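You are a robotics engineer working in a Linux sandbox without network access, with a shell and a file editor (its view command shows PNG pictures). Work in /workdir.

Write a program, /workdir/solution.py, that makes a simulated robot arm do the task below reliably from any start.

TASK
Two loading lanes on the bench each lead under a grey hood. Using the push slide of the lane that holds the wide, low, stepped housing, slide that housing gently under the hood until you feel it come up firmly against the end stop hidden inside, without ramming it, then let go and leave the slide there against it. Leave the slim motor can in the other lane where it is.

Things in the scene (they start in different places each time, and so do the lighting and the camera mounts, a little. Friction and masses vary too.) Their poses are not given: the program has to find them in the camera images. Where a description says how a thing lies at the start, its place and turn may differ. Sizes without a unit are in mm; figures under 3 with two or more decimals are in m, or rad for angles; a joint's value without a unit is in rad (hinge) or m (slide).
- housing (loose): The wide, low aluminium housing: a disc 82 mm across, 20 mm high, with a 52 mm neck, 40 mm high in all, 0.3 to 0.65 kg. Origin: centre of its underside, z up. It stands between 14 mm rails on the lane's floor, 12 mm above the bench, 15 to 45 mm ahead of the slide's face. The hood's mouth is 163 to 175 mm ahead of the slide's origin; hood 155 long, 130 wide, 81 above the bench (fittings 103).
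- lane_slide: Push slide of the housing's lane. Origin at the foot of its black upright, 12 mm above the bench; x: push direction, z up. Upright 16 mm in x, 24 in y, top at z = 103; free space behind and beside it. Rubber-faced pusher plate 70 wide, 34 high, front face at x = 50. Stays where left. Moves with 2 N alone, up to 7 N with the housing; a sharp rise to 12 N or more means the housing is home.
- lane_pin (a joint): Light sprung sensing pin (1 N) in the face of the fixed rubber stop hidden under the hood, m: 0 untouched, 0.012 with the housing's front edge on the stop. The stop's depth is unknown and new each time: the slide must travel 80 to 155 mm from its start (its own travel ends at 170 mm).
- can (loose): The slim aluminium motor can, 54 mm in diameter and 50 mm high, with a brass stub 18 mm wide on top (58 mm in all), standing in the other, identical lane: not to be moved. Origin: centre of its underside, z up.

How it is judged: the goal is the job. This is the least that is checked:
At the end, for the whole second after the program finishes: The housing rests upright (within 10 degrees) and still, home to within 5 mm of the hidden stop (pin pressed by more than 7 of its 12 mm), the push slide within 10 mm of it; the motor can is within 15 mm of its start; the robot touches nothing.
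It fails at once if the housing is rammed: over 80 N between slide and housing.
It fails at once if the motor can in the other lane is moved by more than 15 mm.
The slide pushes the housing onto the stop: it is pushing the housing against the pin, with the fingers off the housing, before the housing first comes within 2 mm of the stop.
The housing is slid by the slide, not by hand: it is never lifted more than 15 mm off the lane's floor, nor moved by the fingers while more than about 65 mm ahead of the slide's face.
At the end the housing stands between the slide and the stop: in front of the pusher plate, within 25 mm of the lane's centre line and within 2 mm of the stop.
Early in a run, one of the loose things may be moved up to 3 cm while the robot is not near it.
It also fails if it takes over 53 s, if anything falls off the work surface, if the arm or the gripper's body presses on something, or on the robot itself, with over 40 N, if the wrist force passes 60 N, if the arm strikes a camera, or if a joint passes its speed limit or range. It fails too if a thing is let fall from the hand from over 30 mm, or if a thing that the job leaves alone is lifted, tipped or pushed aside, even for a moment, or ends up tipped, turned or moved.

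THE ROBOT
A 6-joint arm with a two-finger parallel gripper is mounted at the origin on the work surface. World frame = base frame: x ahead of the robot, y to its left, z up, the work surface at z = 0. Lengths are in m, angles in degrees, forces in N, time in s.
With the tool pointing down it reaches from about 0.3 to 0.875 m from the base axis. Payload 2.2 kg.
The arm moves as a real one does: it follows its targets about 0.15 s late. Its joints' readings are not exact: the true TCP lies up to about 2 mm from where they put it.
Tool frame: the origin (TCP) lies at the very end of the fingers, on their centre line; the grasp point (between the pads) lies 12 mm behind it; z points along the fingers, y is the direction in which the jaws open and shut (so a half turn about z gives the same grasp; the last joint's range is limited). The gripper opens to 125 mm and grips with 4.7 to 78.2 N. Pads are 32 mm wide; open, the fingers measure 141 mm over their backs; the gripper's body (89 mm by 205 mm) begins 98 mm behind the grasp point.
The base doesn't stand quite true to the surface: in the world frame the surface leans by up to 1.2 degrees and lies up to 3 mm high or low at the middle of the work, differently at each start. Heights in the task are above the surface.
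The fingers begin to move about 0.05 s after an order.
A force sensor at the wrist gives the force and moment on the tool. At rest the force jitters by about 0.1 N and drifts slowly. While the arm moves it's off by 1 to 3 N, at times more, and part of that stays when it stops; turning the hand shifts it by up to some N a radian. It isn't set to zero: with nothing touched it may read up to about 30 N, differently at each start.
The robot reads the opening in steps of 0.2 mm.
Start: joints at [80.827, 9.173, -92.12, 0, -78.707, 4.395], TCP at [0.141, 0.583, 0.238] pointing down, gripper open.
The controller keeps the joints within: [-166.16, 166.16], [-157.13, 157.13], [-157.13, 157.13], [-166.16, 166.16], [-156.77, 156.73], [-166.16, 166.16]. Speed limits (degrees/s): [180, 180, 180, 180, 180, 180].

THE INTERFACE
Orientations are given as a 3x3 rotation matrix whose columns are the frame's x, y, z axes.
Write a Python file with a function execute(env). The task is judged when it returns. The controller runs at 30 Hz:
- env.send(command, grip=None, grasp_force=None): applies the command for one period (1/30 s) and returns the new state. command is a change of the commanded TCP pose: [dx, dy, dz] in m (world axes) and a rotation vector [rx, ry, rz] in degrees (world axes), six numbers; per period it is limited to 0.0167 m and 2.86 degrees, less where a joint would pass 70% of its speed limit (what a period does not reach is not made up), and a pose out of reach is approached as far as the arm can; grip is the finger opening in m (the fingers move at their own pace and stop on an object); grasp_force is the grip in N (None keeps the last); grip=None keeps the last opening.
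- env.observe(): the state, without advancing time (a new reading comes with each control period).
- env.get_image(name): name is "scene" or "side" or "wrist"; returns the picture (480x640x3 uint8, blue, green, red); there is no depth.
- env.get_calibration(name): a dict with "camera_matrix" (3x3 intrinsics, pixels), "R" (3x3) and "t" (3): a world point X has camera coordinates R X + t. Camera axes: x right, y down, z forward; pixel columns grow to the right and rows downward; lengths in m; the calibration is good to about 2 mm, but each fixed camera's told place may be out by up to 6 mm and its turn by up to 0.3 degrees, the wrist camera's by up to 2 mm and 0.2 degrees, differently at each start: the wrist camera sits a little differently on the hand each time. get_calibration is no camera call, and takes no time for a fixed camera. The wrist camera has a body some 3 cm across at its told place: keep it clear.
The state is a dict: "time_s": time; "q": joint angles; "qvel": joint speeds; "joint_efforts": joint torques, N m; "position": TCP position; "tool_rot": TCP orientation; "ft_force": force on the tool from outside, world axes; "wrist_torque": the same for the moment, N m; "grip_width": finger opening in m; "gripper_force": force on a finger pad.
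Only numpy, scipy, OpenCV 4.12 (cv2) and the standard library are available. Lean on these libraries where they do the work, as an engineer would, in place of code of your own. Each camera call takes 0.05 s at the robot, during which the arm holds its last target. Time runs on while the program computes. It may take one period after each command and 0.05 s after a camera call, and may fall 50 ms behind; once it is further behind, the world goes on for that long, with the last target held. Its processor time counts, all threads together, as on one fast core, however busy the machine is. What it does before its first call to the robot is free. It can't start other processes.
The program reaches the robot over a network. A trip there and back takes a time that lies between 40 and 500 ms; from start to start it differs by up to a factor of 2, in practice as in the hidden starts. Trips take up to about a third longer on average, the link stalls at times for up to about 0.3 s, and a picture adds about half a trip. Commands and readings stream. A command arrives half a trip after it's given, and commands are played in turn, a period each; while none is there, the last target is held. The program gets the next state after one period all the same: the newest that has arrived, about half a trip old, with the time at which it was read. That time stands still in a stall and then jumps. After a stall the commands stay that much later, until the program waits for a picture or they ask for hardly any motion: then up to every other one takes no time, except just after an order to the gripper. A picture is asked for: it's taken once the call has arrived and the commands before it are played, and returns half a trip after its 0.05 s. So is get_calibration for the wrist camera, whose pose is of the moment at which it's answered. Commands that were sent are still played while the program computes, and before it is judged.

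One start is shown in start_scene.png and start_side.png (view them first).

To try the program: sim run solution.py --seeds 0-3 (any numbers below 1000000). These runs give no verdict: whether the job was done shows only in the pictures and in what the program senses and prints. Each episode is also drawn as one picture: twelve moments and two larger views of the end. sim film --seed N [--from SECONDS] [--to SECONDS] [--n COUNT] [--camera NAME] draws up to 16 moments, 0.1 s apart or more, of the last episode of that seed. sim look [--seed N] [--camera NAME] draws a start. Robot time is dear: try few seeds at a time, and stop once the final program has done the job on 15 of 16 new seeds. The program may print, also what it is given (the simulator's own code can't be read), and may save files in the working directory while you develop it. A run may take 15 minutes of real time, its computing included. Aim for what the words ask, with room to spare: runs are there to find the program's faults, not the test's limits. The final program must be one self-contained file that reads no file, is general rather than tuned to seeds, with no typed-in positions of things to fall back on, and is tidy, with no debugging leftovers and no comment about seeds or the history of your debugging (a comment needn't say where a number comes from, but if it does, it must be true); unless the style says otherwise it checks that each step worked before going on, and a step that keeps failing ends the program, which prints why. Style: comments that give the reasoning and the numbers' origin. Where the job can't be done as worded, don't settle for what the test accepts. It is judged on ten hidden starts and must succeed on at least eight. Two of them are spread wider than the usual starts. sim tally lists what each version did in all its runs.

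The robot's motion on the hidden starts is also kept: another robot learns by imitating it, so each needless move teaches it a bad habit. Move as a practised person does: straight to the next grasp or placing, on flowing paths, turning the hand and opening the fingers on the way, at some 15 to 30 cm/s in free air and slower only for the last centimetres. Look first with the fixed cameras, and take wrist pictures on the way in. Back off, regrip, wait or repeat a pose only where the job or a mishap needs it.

View /workdir/start_scene.png

View /workdir/start_side.png

```bash
cd /workdir; ls -la; sim --help; sim run --help; sim look --help; sim film --help
```

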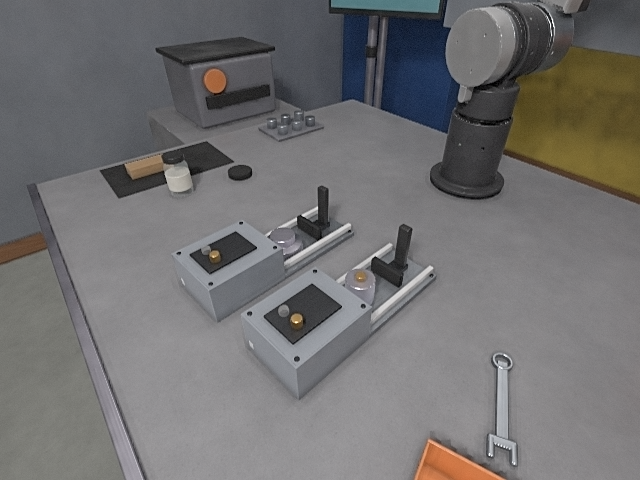

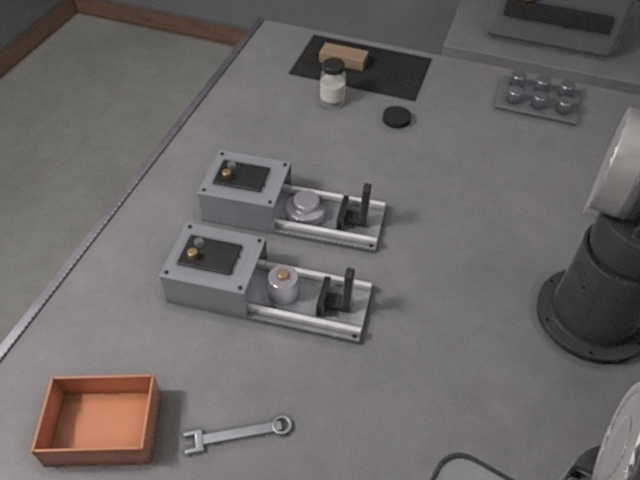

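```text
total 788
drwxr-xr-x  3 agent agent   4096 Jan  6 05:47 .
drwxr-xr-x 23 root  root    4096 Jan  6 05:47 ..
drwxr-xr-x  2 agent agent   4096 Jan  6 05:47 pics
-rw-r--r--  1 agent agent 405183 Jan  1  1970 start_scene.png
-rw-r--r--  1 agent agent 386726 Jan  1  1970 start_side.png
usage: sim [-h] {run,look,film,tally} ...

positional arguments:
  {run,look,film,tally}

options:
  -h, --help            show this help message and exit
usage: sim run [-h] [--seeds SEEDS] [--film] program

positional arguments:
  program

options:
  -h, --help     show this help message and exit
  --seeds SEEDS
  --film
usage: sim look [-h] [--seed SEED] [--camera CAMERA]

options:
  -h, --help       show this help message and exit
  --seed SEED
  --camera CAMERA
usage: sim film [-h] [--seed SEED] [--from START] [--to STOP] [--n N]
                [--camera CAMERA]

options:
  -h, --help       show this help message and exit
  --seed SEED
  --from START
  --to STOP
  --n N
  --camera CAMERA
```

```bash
cd /workdir; for s in 1 2 3; do sim look --seed $s; done; sim look --seed 1 --camera wrist; ls -la pics; nproc; python3 -V; sim tally
```

```text
picture: /workdir/pics/look_1.png
picture: /workdir/pics/look_2.png
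picture: /workdir/pics/look_3.png
picture: /workdir/pics/look_4.png
total 1572
drwxr-xr-x 2 agent agent   4096 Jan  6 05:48 .
drwxr-xr-x 3 agent agent   4096 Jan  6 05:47 ..
-rw-r--r-- 1 agent agent 416641 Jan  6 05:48 look_1.png
-rw-r--r-- 1 agent agent 415192 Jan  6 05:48 look_2.png
-rw-r--r-- 1 agent agent 403544 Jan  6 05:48 look_3.png
-rw-r--r-- 1 agent agent 356904 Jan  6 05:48 look_4.png
4
Python 3.13.15
no runs yet
```

```bash
cd /workdir; for s in 4 5 6 7 8 9; do sim look --seed $s --camera side; done; python3 -c "
import cv2,numpy as np
a=[cv2.imread(f'pics/look_{i}.png') for i in range(1,11)]
print([x.shape for x in a])
cv2.imwrite('m1.png',np.vstack([np.hstack(a[0:2]),np.hstack(a[2:4])]))
cv2.imwrite('m2.png',np.vstack([np.hstack(a[4:7]),np.hstack(a[7:10])]))
"
```

View /workdir/m1.png

View /workdir/m2.png

```text
picture: /workdir/pics/look_5.png
picture: /workdir/pics/look_6.png
picture: /workdir/pics/look_7.png
picture: /workdir/pics/look_8.png
picture: /workdir/pics/look_9.png
picture: /workdir/pics/look_10.png
[(480, 640, 3), (480, 640, 3), (480, 640, 3), (480, 640, 3), (480, 640, 3), (480, 640, 3), (480, 640, 3), (480, 640, 3), (480, 640, 3), (480, 640, 3)]
```

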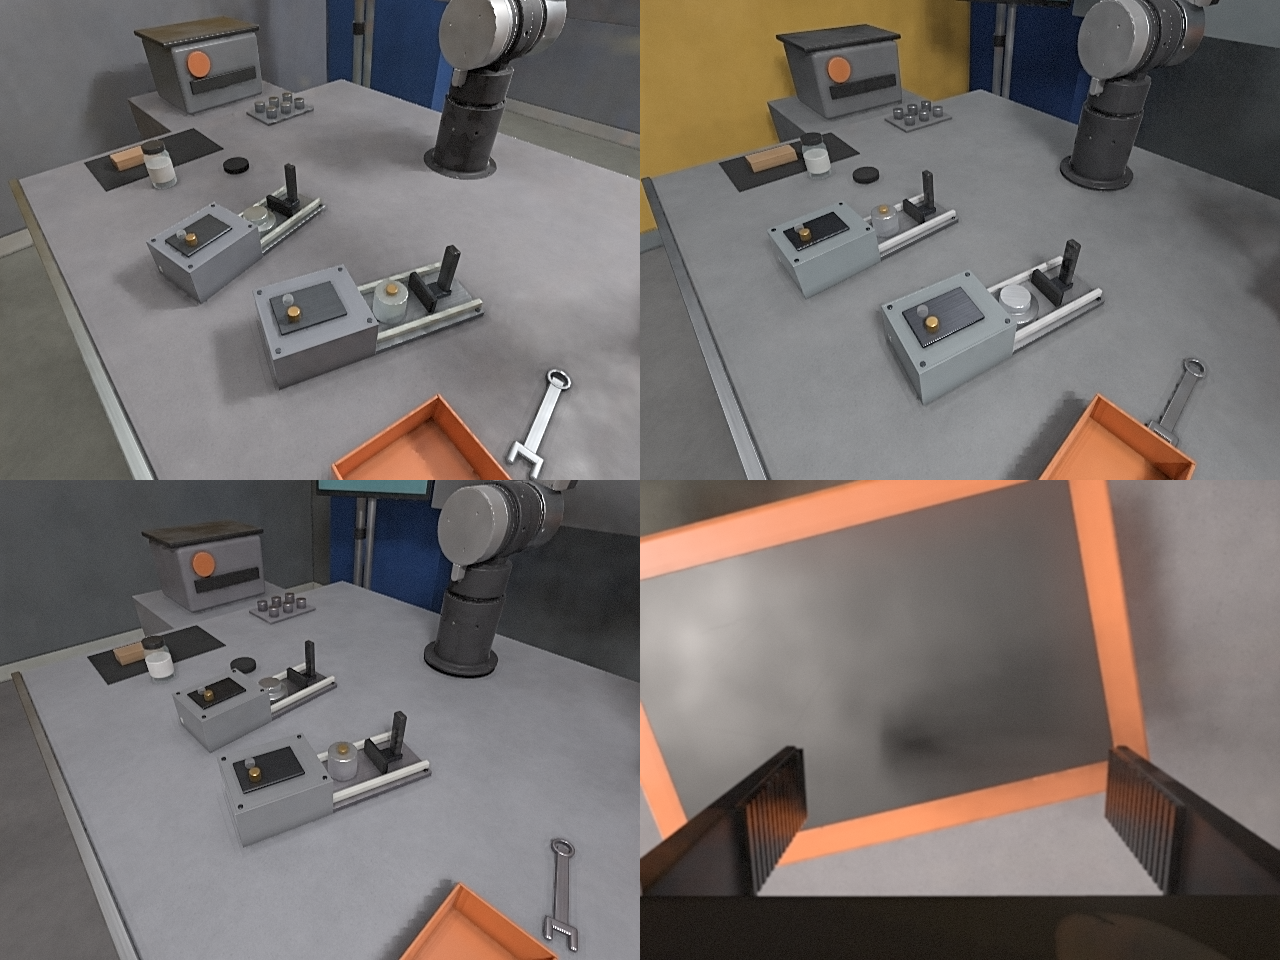

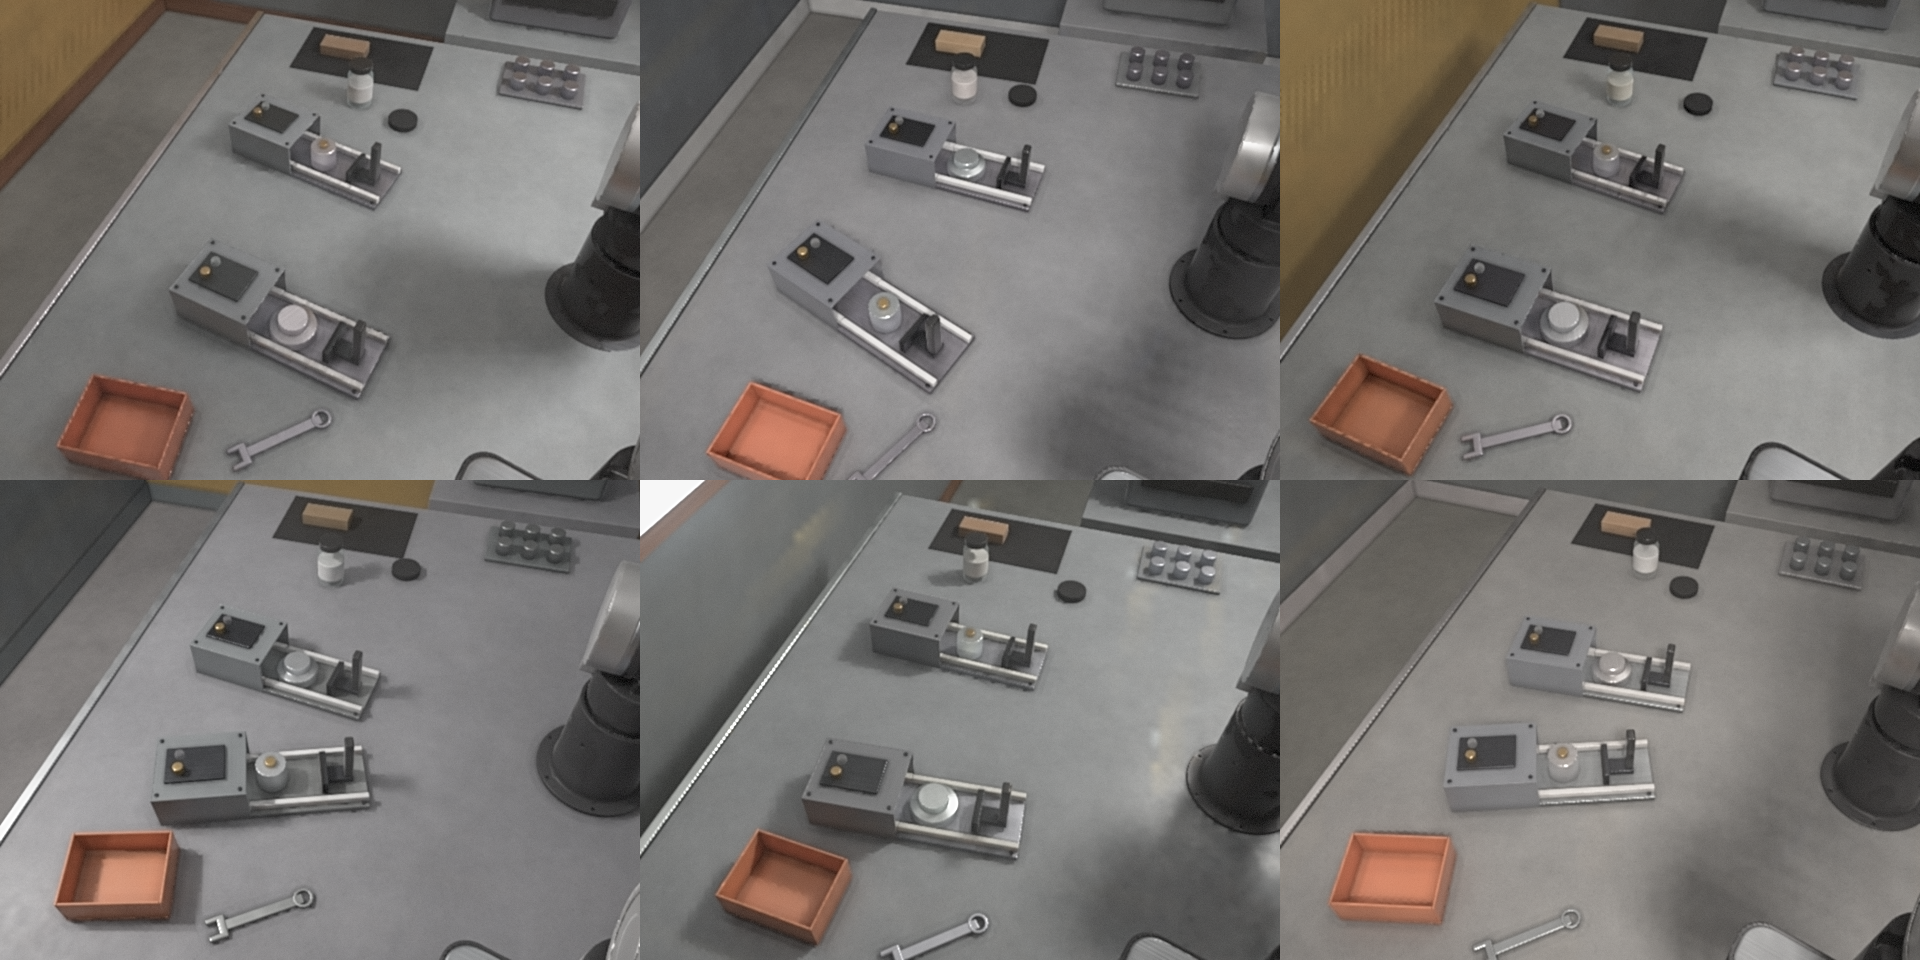

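```bash
cd /workdir; mkdir -p data; cat > grab.py <<'E'
import numpy as np, pickle, time, os
def execute(env):
    d={}
    s=env.observe(); print(s)
    for n in ("scene","side","wrist"):
        d[n]=(env.get_image(n),env.get_calibration(n)); print(n,env.observe()["time_s"])
    d["state"]=env.observe()
    print(d["scene"][1],d["side"][1],d["wrist"][1])
    k=len(os.listdir("/workdir/data"))
    pickle.dump(d,open(f"/workdir/data/g_{time.time():.3f}.pkl","wb"))
E
sim run grab.py --seeds 0-1; ls data
```

```text
seed 0: ran (2.9 s)
  peaks (forces smoothed over 0.04 s; joint_speed as a share of its limit): {'wrist_N': 0.12, 'joint_speed': 0.0}
  printed:
    {'time_s': 0.0, 'q': array([ 80.82834126,   9.17422896, -92.70628898,   0.13768108,
           -78.69078176,   4.39196954]), 'qvel': array([ 0.06259805, -0.02473947, -0.15153455, -0.06889439, -0.18884083,
            0.00447235]), 'joint_efforts': array([ 2.65649001e-02, -4.45639245e+01,  3.00611035e+01, -1.82797895e+00,
           -1.62406470e-01,  7.55382425e-03]), 'position': array([0.13899731, 0.57842912, 0.23289546]), 'tool_rot': array([[ 0.23497473,  0.97199359, -0.0039154 ],
           [ 0.97194877, -0.23500203, -0.00946726],
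           [-0.01012225, -0.001581  , -0.99994752]]), 'ft_force': array([  3.7797292 ,   7.31012802, -12.24736577]), 'wrist_torque': array([ 0.19579155, -0.23550116, -0.07918137]), 'gripper_force': 0.0, 'grip_width': 0.12509499999999998}
    scene 0.325
    side 0.7583
    wrist 1.475
    {'camera_matrix': array([[369.88432669,   0.        , 325.55815255],
           [  0.        , 369.88432669, 237.18585521],
           [  0.        ,   0.        ,   1.        ]]), 'R': array([[-0.71201289,  0.70199061,  0.01571063],
           [ 0.44258243,  0.46604672, -0.76610786],
           [-0.54512241, -0.53852542, -0.64251998]]), 't': array([ 0.33721699, -0.20086318,  1.05732288])} {'camera_matrix': array([[615.21131751,   0.        , 319.76085271],
           [  0.        , 615.21131751, 236.83756034],
           [  0.        ,   0.        ,   1.        ]]), 'R': array([[-0.95496492, -0.29667682, -0.00498721],
           [-0.22716184,  0.74181167, -0.63096192],
           [ 0.19089135, -0.60141359, -0.77579777]]), 't': array([0.49535698, 0.12450029, 1.11948853])} {'camera_matrix': array([[516.25326912,   0.        , 304.1553145 ],
           [  0.        , 516.25326912, 241.19454504],
           [  0.        ,   0.        ,   1.        ]]), 'R': array([[ 0.97181001, -0.23575817, -0.00184016],
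           [-0.22885016, -0.94515375,  0.23304934],
           [-0.05668252, -0.22605856, -0.97246317]]), 't': array([0.00816465, 0.54744283, 0.5813924 ])}
seed 1: ran (2.41 s)
  peaks (forces smoothed over 0.04 s; joint_speed as a share of its limit): {'wrist_N': 0.8, 'joint_speed': 0.0}
  printed:
    {'time_s': 0.0, 'q': array([ 80.8427373 ,   9.52653523, -92.69061885,   0.14338872,
           -78.6913737 ,   4.39513462]), 'qvel': array([-0.05821463,  0.41891139, -0.71151402,  0.1467252 ,  0.02967221,
            0.09149258]), 'joint_efforts': array([-6.77023555e-01, -3.95694035e+01,  2.99741505e+01, -1.92379887e+00,
           -9.80028891e-02,  1.62614363e-02]), 'position': array([0.13872914, 0.57794367, 0.22938795]), 'tool_rot': array([[ 0.2347909 ,  0.97203332, -0.00494606],
           [ 0.97191425, -0.23483981, -0.01526287],
           [-0.01599755, -0.00122356, -0.99987128]]), 'ft_force': array([ 1.10116644, -6.93652568, -3.15727383]), 'wrist_torque': array([-0.07383001,  0.0264108 , -0.07022082]), 'gripper_force': 0.0, 'grip_width': 0.12509499999999998}
    scene 0.2333
    side 0.5417
    wrist 1.025
    {'camera_matrix': array([[369.88432669,   0.        , 325.55815255],
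           [  0.        , 369.88432669, 237.18585521],
           [  0.        ,   0.        ,   1.        ]]), 'R': array([[-0.75114337,  0.66012168, -0.00479563],
           [ 0.42727203,  0.48062365, -0.76579339],
           [-0.50321193, -0.57726967, -0.6430688 ]]), 't': array([ 0.37752825, -0.21344889,  1.03934857])} {'camera_matrix': array([[615.21131751,   0.        , 319.76085271],
           [  0.        , 615.21131751, 236.83756034],
           [  0.        ,   0.        ,   1.        ]]), 'R': array([[-0.96559159, -0.25959612,  0.01558013],
           [-0.20981132,  0.74221335, -0.63647353],
           [ 0.15366228, -0.61784237, -0.77114117]]), 't': array([0.48497882, 0.11656734, 1.12890614])} {'camera_matrix': array([[516.25326912,   0.        , 304.1553145 ],
           [  0.        , 516.25326912, 241.19454504],
           [  0.        ,   0.        ,   1.        ]]), 'R': array([[ 0.97184253, -0.23562648, -0.00150436],
           [-0.22843087, -0.94369204,  0.23930037],
           [-0.05780515, -0.23221863, -0.97094442]]), 't': array([0.00811623, 0.54527517, 0.58091764])}
2 run
g_1799214528.110.pkl
g_1799214529.424.pkl
```

```bash
cd /workdir; cat > rect.py <<'E'
import pickle,glob,cv2,numpy as np
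def rect(img,c,z,x0=.25,x1=.9,y0=-.35,y1=.35,res=.001):
    K,R,t=c["camera_matrix"],c["R"],c["t"]
    A=np.array([[res,0,x0],[0,-res,y1],[0,0,z]])
    H=K@(R@A+np.outer(t,[0,0,1]))
    return cv2.warpPerspective(img,H,(int((x1-x0)/res),int((y1-y0)/res)),flags=cv2.INTER_CUBIC|cv2.WARP_INVERSE_MAP)
if __name__=="__main__":
    rows=[]
    for f in sorted(glob.glob("data/g_*"))[:2]:
        d=pickle.load(open(f,"rb"))
        rows.append(np.hstack([rect(*d[n],.081) for n in("scene","side")]))
        for n in("scene","side","wrist"): print(n,-d[n][1]["R"].T@d[n][1]["t"])
        s=d["state"];c=d["wrist"][1];print(s["tool_rot"].T@(-c["R"].T@c["t"]-s["position"]),c["R"]@s["tool_rot"])
    cv2.imwrite("m1.png",np.vstack(rows))
E
python3 rect.py
```

View /workdir/m1.png

```text
scene [0.89779118 0.45335841 0.50672538]
side [0.31927832 0.73686683 0.937182  ]
wrist [0.15025002 0.65138414 0.4335664 ]
[ 0.07090427 -0.00636601 -0.20565627] [[-7.21393460e-04  9.99999688e-01  3.20337449e-04]
 [-9.74776673e-01 -6.31704281e-04 -2.23181628e-01]
 [-2.23181356e-01 -4.73259239e-04  9.74776825e-01]]
scene [0.90537175 0.42628371 0.52017033]
side [0.28762958 0.72788079 0.9495221 ]
wrist [0.15030267 0.65077126 0.43781653]
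[ 0.07090071 -0.00635618 -0.20563711] [[-7.53568687e-04  9.99999669e-01  3.05659869e-04]
 [-9.74775909e-01 -6.66342167e-04 -2.23184862e-01]
 [-2.23184584e-01 -4.66135000e-04  9.74776089e-01]]
```

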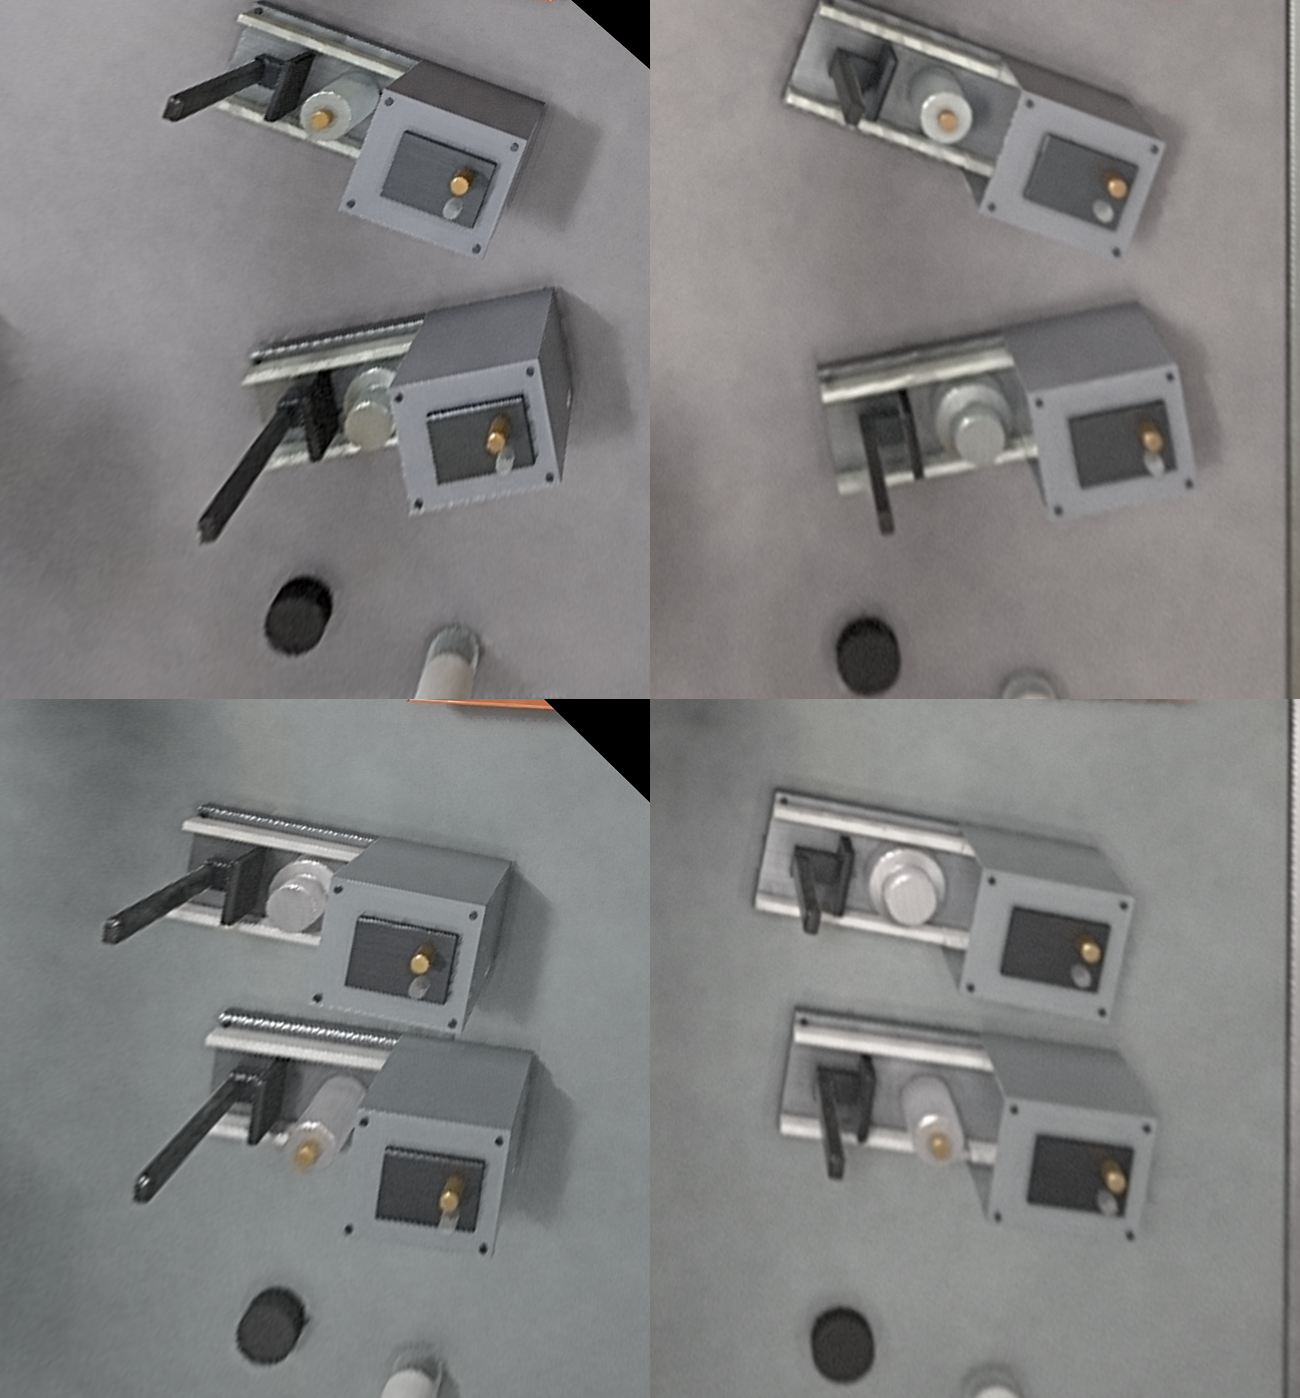

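```bash
cd /workdir; cat > explore.py <<'E'
import numpy as np, pickle
from scipy.spatial.transform import Rotation as Ro
def execute(env):
    log=[];pics=[]
    s=env.observe(); P=s["position"].copy(); R=s["tool_rot"].copy()
    def step(p,Rn,grip=None):
        nonlocal P,R,s
        s=env.send(np.r_[p-P,np.degrees(Ro.from_matrix(Rn@R.T).as_rotvec())],grip=grip,grasp_force=30)
        P=p.copy();R=Rn; log.append((P,s))
    def move(p,Rn,T,grip=None):
        p0,R0=P.copy(),R.copy(); rv=Ro.from_matrix(Rn@R0.T).as_rotvec(); n=int(T*30)
        for i in range(1,n+1):
            u=i/n;u=u**3*(10-15*u+6*u*u)
            step(p0+(p-p0)*u,Ro.from_rotvec(rv*u).as_matrix()@R0,grip)
    def pic():
        for i in range(6): step(P,R)
        pics.append((env.get_image("wrist"),env.get_calibration("wrist"),env.observe()))
    yaw=np.radians(11.1); d=np.array([np.cos(yaw),np.sin(yaw),0]); l=np.array([-d[1],d[0],0])
    Rn=np.c_[d,-l,[0,0,-1]]
    o=np.array([.719,-.091,0])-d*.2465; Z=np.array([0,0,1.])
    move(o+d*.12+Z*.24,Rn,4,0.0);pic()
    move(o+d*.03+Z*.22,Rn,1);pic()
    move(o-d*.05+Z*.17,Rn,1);pic()
    move(o-d*.05+Z*.08,Rn,1);pic()
    move(o+d*.04+Z*.08,Rn,2.5)
    f0=np.mean([x[1]["ft_force"] for x in log[-80:-72]],0)
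    while (P-o)@d<.15:
        step(P+d*.008/30,R)
        if -(s["ft_force"]-f0)@d>18: break
    for i in range(30): step(P,R)
    pic()
    move(P-d*.03,R,1);pic()
    pickle.dump((log,pics,o,d),open("/workdir/data/ex.pkl","wb"))
E
sim run explore.py --seeds 1; python3 -c "
import pickle,cv2,numpy as np
log,pics,o,d=pickle.load(open('data/ex.pkl','rb'))
a=[p[0] for p in pics]
cv2.imwrite('m1.png',np.vstack([np.hstack(a[:3]),np.hstack(a[3:])]))
f0=log[0][1]['ft_force']
for i,(P,s) in enumerate(log):
  if i%6==0 or i>len(log)-100 and i%2==0: print(i,round(s['time_s'],2),np.round((P-o)@d*1e3,1),np.round((s['position']-P)*1e3,1),np.round(s['ft_force']-f0,1),round(s['grip_width'],4),np.round(s['tool_rot'][:2,2],3))
"; python3 -c "import matplotlib"; ls pics
```

View /workdir/m1.png

```text
seed 1: ran (21.22 s)
  peaks (forces smoothed over 0.04 s; joint_speed as a share of its limit): {'wrist_N': 25.56, 'joint_speed': 0.28}
seed 1 drawn, picture: /workdir/pics/film_3_1.png
1 run
0 0.0 -194.1 [-0.  0. -0.] [0. 0. 0.] 0.1251 [-0.005 -0.015]
6 0.15 -193.6 [-0.8  1.3 -0. ] [-0.1  0.3  0.2] 0.1247 [-0.005 -0.015]
12 0.34 -190.8 [-4.9  7.4 -0.1] [ 0.1  0.1 -0.1] 0.0818 [-0.005 -0.015]
18 0.55 -184.4 [-11.   21.7   5.9] [0.1 1.  0.3] 0.0244 [-0.002 -0.005]
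24 0.75 -173.9 [-19.2  36.7   8.3] [-0.   0.7 -1.9] 0.0004 [-0.    -0.001]
30 0.95 -158.8 [-28.9  52.2   8.5] [-0.  -0.1 -0.4] 0.0004 [0. 0.]
36 1.15 -139.4 [-39.4  68.4   8.5] [-2.  -0.7 -1.8] 0.0004 [0.001 0.001]
42 1.34 -116.1 [-49.7  84.6   8.6] [ 0.  -0.   0.5] 0.0004 [0.002 0.002]
48 1.55 -89.9 [-55.8  95.8   8.9] [-1.3  0.7 -0.2] 0.0004 [0.005 0.006]
54 1.75 -61.5 [-61.3 104.4   9.1] [-2.1  0.2 -1.2] 0.0004 [0.007 0.007]
60 1.95 -32.2 [-64.2 109.3   9.2] [ 0.   0.4 -1.4] 0.0004 [0.009 0.008]
66 2.15 -3.0 [-64.6 110.1   9.3] [-1.8  1.3 -1.1] 0.0004 [0.012 0.008]
72 2.35 24.8 [-63.7 105.6   8.4] [-3.1 -0.4  0.3] 0.0004 [0.012 0.005]
78 2.55 50.1 [-59.8  97.6   8.5] [-3.4 -0.5 -1.7] 0.0004 [0.013 0.002]
84 2.74 72.2 [-54.7  89.    8.5] [-4.4 -1.9  2.4] 0.0004 [0.013 0.001]
90 2.94 90.2 [-46.1  75.1   8.5] [-4.8 -2.   0.5] 0.0004 [0.013 0.001]
96 3.15 103.8 [-35.1  57.5   8.4] [-3.8 -1.   0.5] 0.0004 [0.013 0.   ]
102 3.34 112.9 [-25.4  42.8   8.3] [-5.5 -1.3 -1.4] 0.0004 [ 0.015 -0.   ]
108 3.54 117.9 [-14.2  28.3   8.6] [-6.  -1.2 -1.4] 0.0004 [0.016 0.001]
114 3.75 119.8 [-5.2 15.9  8.7] [-3.5 -0.6 -0.5] 0.0004 [0.016 0.002]
120 3.95 120.0 [0.  8.4 8.9] [-5.5 -0.9 -1.5] 0.0004 [0.016 0.002]
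126 4.64 120.0 [2.  5.4 9.2] [-5.1 -0.5 -0.5] 0.0004 [0.016 0.002]
132 4.84 112.2 [ 9.6  6.9 10.8] [-5.1 -0.5 -0.7] 0.0004 [0.016 0.002]
138 5.03 86.1 [34.1 11.4 16.6] [-4.4 -0.7  0.1] 0.0004 [0.016 0.002]
144 5.24 53.5 [48.9 14.5 19.8] [-4.   0.7 -1.4] 0.0004 [0.015 0.002]
150 5.44 33.2 [39.2 12.5 18.5] [-4.5 -0.4 -1. ] 0.0004 [0.016 0.002]
156 5.63 30.0 [15.4  7.9 13.6] [-5.2  0.3 -0.5] 0.0004 [0.016 0.002]
162 6.33 30.0 [2.2 5.4 9.1] [-5.3 -0.2 -0.5] 0.0004 [0.016 0.002]
168 6.53 23.1 [ 8.9  6.8 13.4] [-5.2 -0.3 -0.5] 0.0004 [0.016 0.002]
174 6.73 -0.1 [30.  10.6 26.8] [-4.7 -1.2  0.5] 0.0004 [0.017 0.002]
180 6.92 -29.1 [44.8 13.6 36.3] [-5.8  0.1 -0.2] 0.0004 [0.017 0.002]
186 7.12 -47.2 [36.1 12.  31.3] [-5.7  1.   0.5] 0.0004 [0.016 0.002]
192 7.33 -50.0 [12.8  7.7 16.9] [-6.2 -1.  -0.4] 0.0004 [0.015 0.002]
198 8.04 -50.0 [2.2 5.4 9.2] [-5.  -0.7 -0.3] 0.0004 [0.016 0.002]
204 8.24 -50.0 [ 2.1  5.3 16.9] [-5.1 -0.6 -0.3] 0.0004 [0.016 0.002]
210 8.44 -50.0 [ 2.7  5.1 41.7] [-5.4 -0.4  0.2] 0.0004 [0.018 0.001]
216 8.63 -50.0 [ 2.7  5.1 58.6] [-5.2 -0.   0.2] 0.0004 [0.018 0.001]
222 8.84 -50.0 [ 1.7  5.4 46.6] [-4.6 -1.6 -0.3] 0.0004 [0.015 0.002]
228 9.04 -50.0 [ 0.8  5.6 21.4] [-4.8 -0.9 -1.7] 0.0004 [0.013 0.003]
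234 9.73 -50.0 [2.1 5.2 9.3] [-5.  -0.4 -0.2] 0.0004 [0.016 0.002]
240 9.93 -49.4 [1.4 5.1 9.1] [-4.9 -0.2 -0.4] 0.0004 [0.016 0.002]
246 10.13 -46.4 [-1.5  4.6  9. ] [-5.1 -0.5 -0.2] 0.0004 [0.016 0.002]
252 10.33 -40.4 [-7.8  3.6  7.8] [-5.2 -0.8 -0.9] 0.0004 [0.013 0.003]
258 10.53 -31.1 [-11.1   2.6   8.7] [-5.1 -0.8 -0.7] 0.0004 [0.015 0.002]
264 10.73 -19.3 [-14.9   2.1   8.9] [-5.5 -0.7 -0.7] 0.0004 [0.016 0.002]
270 10.93 -6.1 [-17.6   1.6   8.9] [-5.1 -0.3  0.1] 0.0004 [0.016 0.002]
276 11.13 7.2 [-19.3   1.3   8.7] [-7.6 -1.8  0.3] 0.0004 [0.014 0.002]
282 11.33 19.3 [-17.8   1.5   8.6] [-7.1 -1.5 -1.2] 0.0004 [0.014 0.002]
288 11.53 29.0 [-14.9   1.9   8.5] [-8.3 -3.9 -1.6] 0.0004 [0.014 0.002]
294 11.72 35.7 [-10.2   2.9   8.6] [-8.1 -3.1 -2.4] 0.0004 [0.016 0.002]
300 11.93 39.1 [-5.2  4.   8.8] [-7.4 -2.4 -2.3] 0.0004 [0.016 0.002]
306 12.13 40.0 [-0.8  4.9  8.9] [-7.7 -2.  -3.2] 0.0004 [0.016 0.002]
312 12.33 41.1 [0.4 5.1 9. ] [-7.6 -2.2 -2.9] 0.0004 [0.016 0.002]
318 12.53 42.7 [-0.6  5.   9. ] [-8.2 -2.1 -2.8] 0.0004 [0.016 0.002]
324 12.73 44.3 [-0.5  5.   9.1] [-8.1 -2.  -2.5] 0.0004 [0.016 0.002]
330 12.93 45.9 [-0.5  4.9  9.1] [-7.7 -1.7 -2.7] 0.0004 [0.016 0.002]
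336 13.12 47.5 [-0.6  4.9  9.1] [-7.7 -1.4 -2.7] 0.0004 [0.016 0.002]
342 13.33 49.1 [-0.6  4.9  9. ] [-7.7 -1.5 -3. ] 0.0004 [0.016 0.002]
348 13.53 50.7 [-0.5  4.9  9.1] [-8.  -1.5 -3. ] 0.0004 [0.016 0.002]
354 13.72 52.3 [-0.6  4.9  9.1] [-7.9 -1.6 -3.4] 0.0004 [0.016 0.002]
360 13.93 53.9 [-0.7  4.8  9.1] [-8.5 -1.5 -2.7] 0.0004 [0.015 0.002]
366 14.13 55.5 [-0.7  4.8  9. ] [-8.5 -1.6 -2.9] 0.0004 [0.015 0.002]
372 14.33 57.1 [-0.6  4.8  9. ] [-8.6 -1.9 -2.8] 0.0004 [0.016 0.002]
378 14.53 58.7 [-0.7  4.8  9. ] [-8.7 -1.8 -3.4] 0.0004 [0.016 0.002]
384 14.73 60.3 [-0.7  4.8  9. ] [-8.8 -1.9 -3.5] 0.0004 [0.016 0.002]
390 14.93 61.9 [-0.7  4.7  9. ] [-8.8 -2.1 -3.7] 0.0004 [0.016 0.002]
396 15.12 63.5 [-0.7  4.7  9. ] [-8.8 -2.5 -3.8] 0.0004 [0.016 0.002]
402 15.33 65.1 [-0.7  4.7  9. ] [-8.8 -2.5 -4. ] 0.0004 [0.016 0.002]
408 15.53 66.7 [-1.6  4.6  9. ] [-11.   -3.2  -2.3] 0.0004 [0.013 0.002]
410 15.59 67.2 [-2.1  4.5  9. ] [-11.7  -3.5  -1.5] 0.0004 [0.012 0.002]
412 15.66 67.7 [-2.6  4.4  9. ] [-12.6  -3.4  -0.8] 0.0004 [0.011 0.001]
414 15.73 68.3 [-3.1  4.3  9.1] [-13.4  -3.5   0. ] 0.0004 [0.01  0.001]
416 15.79 68.8 [-3.6  4.2  9.1] [-14.1  -3.8   0.8] 0.0004 [0.009 0.001]
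418 15.87 69.3 [-4.1  4.1  9.1] [-15.3  -4.1   1.8] 0.0004 [0.008 0.001]
420 15.93 69.9 [-4.6  4.   9.1] [-16.2  -4.    2.7] 0.0004 [0.006 0.001]
422 16.0 70.4 [-5.1  3.9  9.1] [-17.   -4.4   3.4] 0.0004 [0.005 0.001]
424 16.06 70.9 [-5.6  3.8  9.1] [-17.7  -4.5   4. ] 0.0004 [0.004 0.001]
426 16.13 71.5 [-6.1  3.7  9.1] [-19.   -4.5   5. ] 0.0004 [0.003 0.001]
428 16.19 72.0 [-6.6  3.6  9.1] [-19.5  -4.7   5.9] 0.0004 [0.002 0.001]
430 16.27 72.5 [-7.1  3.5  9.1] [-20.6  -4.6   6.7] 0.0004 [0.001 0.001]
432 16.33 73.1 [-7.6  3.4  9.1] [-21.3  -4.8   7.8] 0.0004 [-0.001  0.   ]
434 16.39 73.6 [-8.2  3.3  9.2] [-22.1  -4.9   8.4] 0.0004 [-0.002  0.   ]
436 16.47 73.9 [-8.4  3.2  9.2] [-23.1  -5.1   9.2] 0.0004 [-0.003  0.   ]
438 16.53 73.9 [-8.4  3.3  9.2] [-24.   -5.2  10. ] 0.0004 [-0.004  0.   ]
440 16.6 73.9 [-8.4  3.3  9.2] [-24.9  -5.4  10.8] 0.0004 [-0.005  0.   ]
442 16.67 73.9 [-8.4  3.3  9.2] [-25.8  -5.6  11.8] 0.0004 [-0.007 -0.   ]
444 16.73 73.9 [-8.4  3.3  9.2] [-26.3  -5.6  12.6] 0.0004 [-0.008 -0.   ]
446 16.8 73.9 [-8.4  3.3  9.2] [-26.7  -5.6  12.7] 0.0004 [-0.008 -0.   ]
448 16.86 73.9 [-8.4  3.3  9.3] [-26.8  -5.6  12.8] 0.0004 [-0.008 -0.   ]
450 16.93 73.9 [-8.4  3.3  9.3] [-26.7  -5.6  12.7] 0.0004 [-0.008 -0.   ]
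452 17.0 73.9 [-8.4  3.3  9.2] [-26.8  -5.5  12.9] 0.0004 [-0.008 -0.   ]
454 17.07 73.9 [-8.4  3.3  9.2] [-26.9  -5.7  12.6] 0.0004 [-0.008 -0.   ]
456 17.13 73.9 [-8.4  3.3  9.3] [-26.9  -5.7  12.8] 0.0004 [-0.008 -0.   ]
458 17.19 73.9 [-8.4  3.3  9.3] [-26.8  -5.5  12.6] 0.0004 [-0.008 -0.   ]
460 17.26 73.9 [-8.4  3.3  9.3] [-26.9  -5.7  12.7] 0.0004 [-0.008 -0.   ]
462 17.32 73.9 [-8.4  3.3  9.2] [-26.9  -5.6  12.7] 0.0004 [-0.008 -0.   ]
464 17.4 73.9 [-8.4  3.3  9.2] [-26.8  -5.6  12.8] 0.0004 [-0.008 -0.   ]
466 17.47 73.9 [-8.4  3.3  9.3] [-26.8  -5.6  12.7] 0.0004 [-0.008 -0.   ]
468 17.53 73.9 [-8.4  3.3  9.3] [-26.7  -5.7  12.7] 0.0004 [-0.008 -0.   ]
470 17.59 73.9 [-8.4  3.3  9.2] [-26.7  -5.6  12.8] 0.0004 [-0.008 -0.   ]
472 18.17 73.9 [-8.4  3.3  9.2] [-26.8  -5.6  12.8] 0.0004 [-0.008 -0.   ]
474 18.23 73.6 [-8.1  3.3  9.3] [-26.8  -5.6  12.8] 0.0004 [-0.008 -0.   ]
476 18.3 72.8 [-7.3  3.5  9.3] [-26.8  -5.6  12.7] 0.0004 [-0.008 -0.   ]
478 18.37 71.3 [-5.8  3.8  9.2] [-26.7  -5.6  12.9] 0.0004 [-0.008 -0.   ]
480 18.43 69.0 [-3.6  4.2  9.3] [-26.9  -5.7  12.6] 0.0004 [-0.008 -0.   ]
482 18.5 66.0 [-0.7  4.8  9.2] [-26.8  -5.6  12.8] 0.0004 [-0.008 -0.   ]
484 18.57 62.6 [2.7 5.5 9.3] [-26.7  -5.7  11.8] 0.0004 [-0.008 -0.   ]
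486 18.62 58.9 [6.4 6.2 9.3] [-24.1  -6.5   8.3] 0.0004 [-0.007 -0.   ]
488 18.7 55.2 [10.   6.9  9.2] [-19.7  -7.    4.6] 0.0004 [-0.003 -0.001]
490 18.77 51.7 [13.3  7.5  9.2] [-15.6  -5.5   0.7] 0.0004 [ 0.002 -0.001]
492 18.83 48.8 [16.   8.   9.1] [-10.8  -4.2  -3.8] 0.0004 [ 0.009 -0.001]
494 18.89 46.5 [18.1  8.7  9.5] [-7.5 -2.  -2.2] 0.0004 [0.015 0.001]
496 18.96 44.9 [19.3  9.2 10.9] [-4.1 -0.  -0.6] 0.0004 [0.022 0.001]
498 19.03 44.1 [16.5  8.2 11.6] [-5.2 -0.6  0.4] 0.0004 [0.023 0.001]
500 19.1 43.9 [12.2  7.6 10.8] [-5.4 -0.2 -0.9] 0.0004 [0.021 0.001]
502 19.17 43.9 [ 8.5  6.9 10.2] [-5.9 -1.4 -0.4] 0.0004 [0.019 0.002]
504 19.23 43.9 [6.1 6.4 9.9] [-5.  -0.8 -0.4] 0.0004 [0.018 0.002]
506 19.3 43.9 [4.1 5.9 9.7] [-5.2 -0.7 -0.8] 0.0004 [0.017 0.002]
film_3_1.png
look_1.png
look_10.png
look_2.png
look_3.png
look_4.png
look_5.png
look_6.png
look_7.png
look_8.png
look_9.png
Traceback (most recent call last):
  File "<string>", line 1, in <module>
    import matplotlib
ModuleNotFoundError: No module named 'matplotlib'
```

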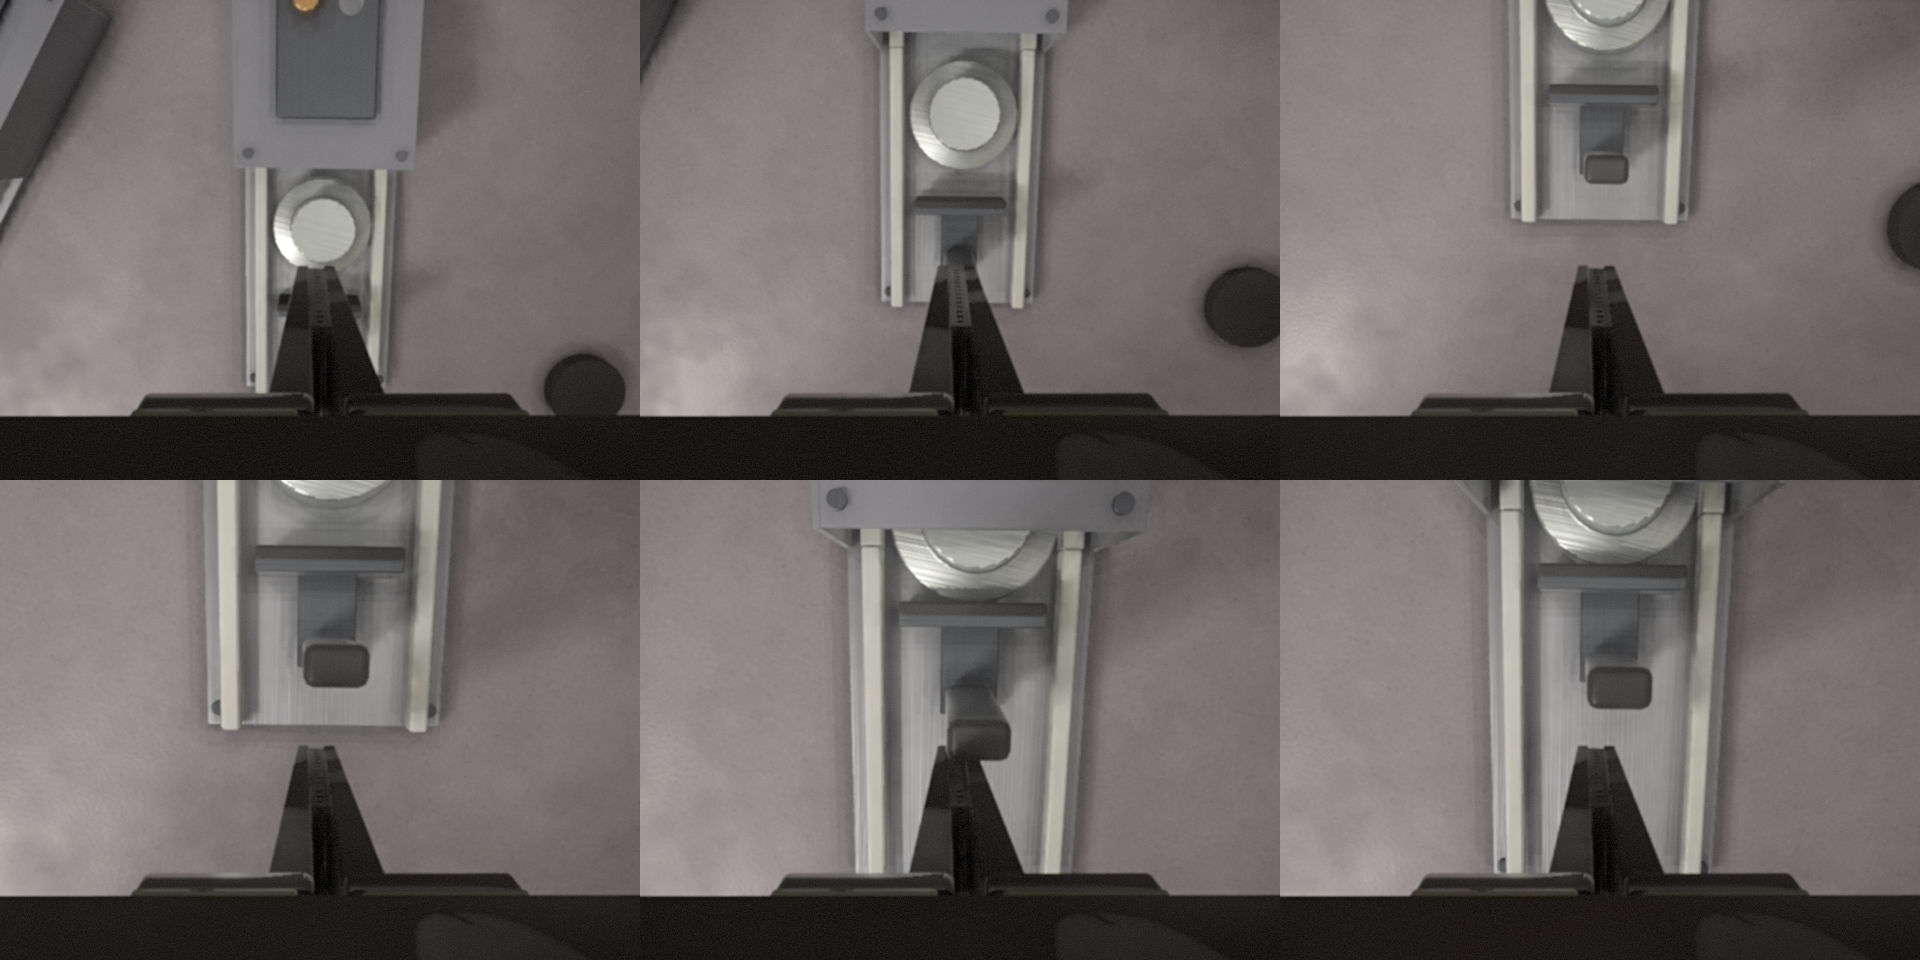

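```bash
cd /workdir; cat > geo.py <<'E'
import pickle,cv2,numpy as np
log,pics,o,d=pickle.load(open('data/ex.pkl','rb'))
l=np.array([-d[1],d[0],0])
def tri(obs):
    A=[];b=[]
    for i,(u,v) in obs.items():
        c=pics[i][1];C=-c["R"].T@c["t"];r=c["R"].T@np.linalg.solve(c["camera_matrix"],[u,v,1]);r/=np.linalg.norm(r)
        M=np.eye(3)-np.outer(r,r);A.append(M);b.append(M@C)
    X=np.linalg.lstsq(np.vstack(A),np.hstack(b),rcond=None)[0]-o
    return np.round(np.array([X@d,X@l,X[2]])*1e3,1)
print("screwL",tri({0:(248,153),1:(241,13),4:(197,18)}))
print("screwR",tri({0:(402,156),1:(412,15),4:(483,23)}))
print("railLend",tri({1:(256,306),2:(249,221),3:(230,249)}))
print("railRend",tri({1:(378,308),2:(391,223),3:(417,251)}))
def rect(i,z):
    c=pics[i][1];K,R,t=c["camera_matrix"],c["R"],c["t"];res=.0005
    A=np.c_[d*res,-l*res,o-d*.06+l*.08+[0,0,z]]
    H=K@(R@A+np.outer(t,[0,0,1]))
    im=cv2.warpPerspective(pics[i][0],H,(760,320),flags=cv2.INTER_CUBIC|cv2.WARP_INVERSE_MAP)
    for x in range(0,760,20): im[:6 if (x-120)%100 else 14,x]=(0,0,255)
    for y in range(0,320,20): im[y,:6 if y!=160 else 14]=(0,0,255)
    return im
cv2.imwrite("m1.png",np.vstack([np.hstack([rect(0,.081),rect(1,.026)]),np.hstack([rect(2,.026),rect(3,.026)]),np.hstack([rect(2,.115),rect(3,.115)]),np.hstack([rect(2,.048),rect(3,.048)])]))
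E
python3 geo.py
```

View /workdir/m1.png

View /workdir/pics/film_3_1.png

```text
screwL [175.7  51.7  82.9]
screwR [173.9 -57.9  82.5]
railLend [-40.5  50.6  28.1]
railRend [-41.9 -49.6  28.3]
```

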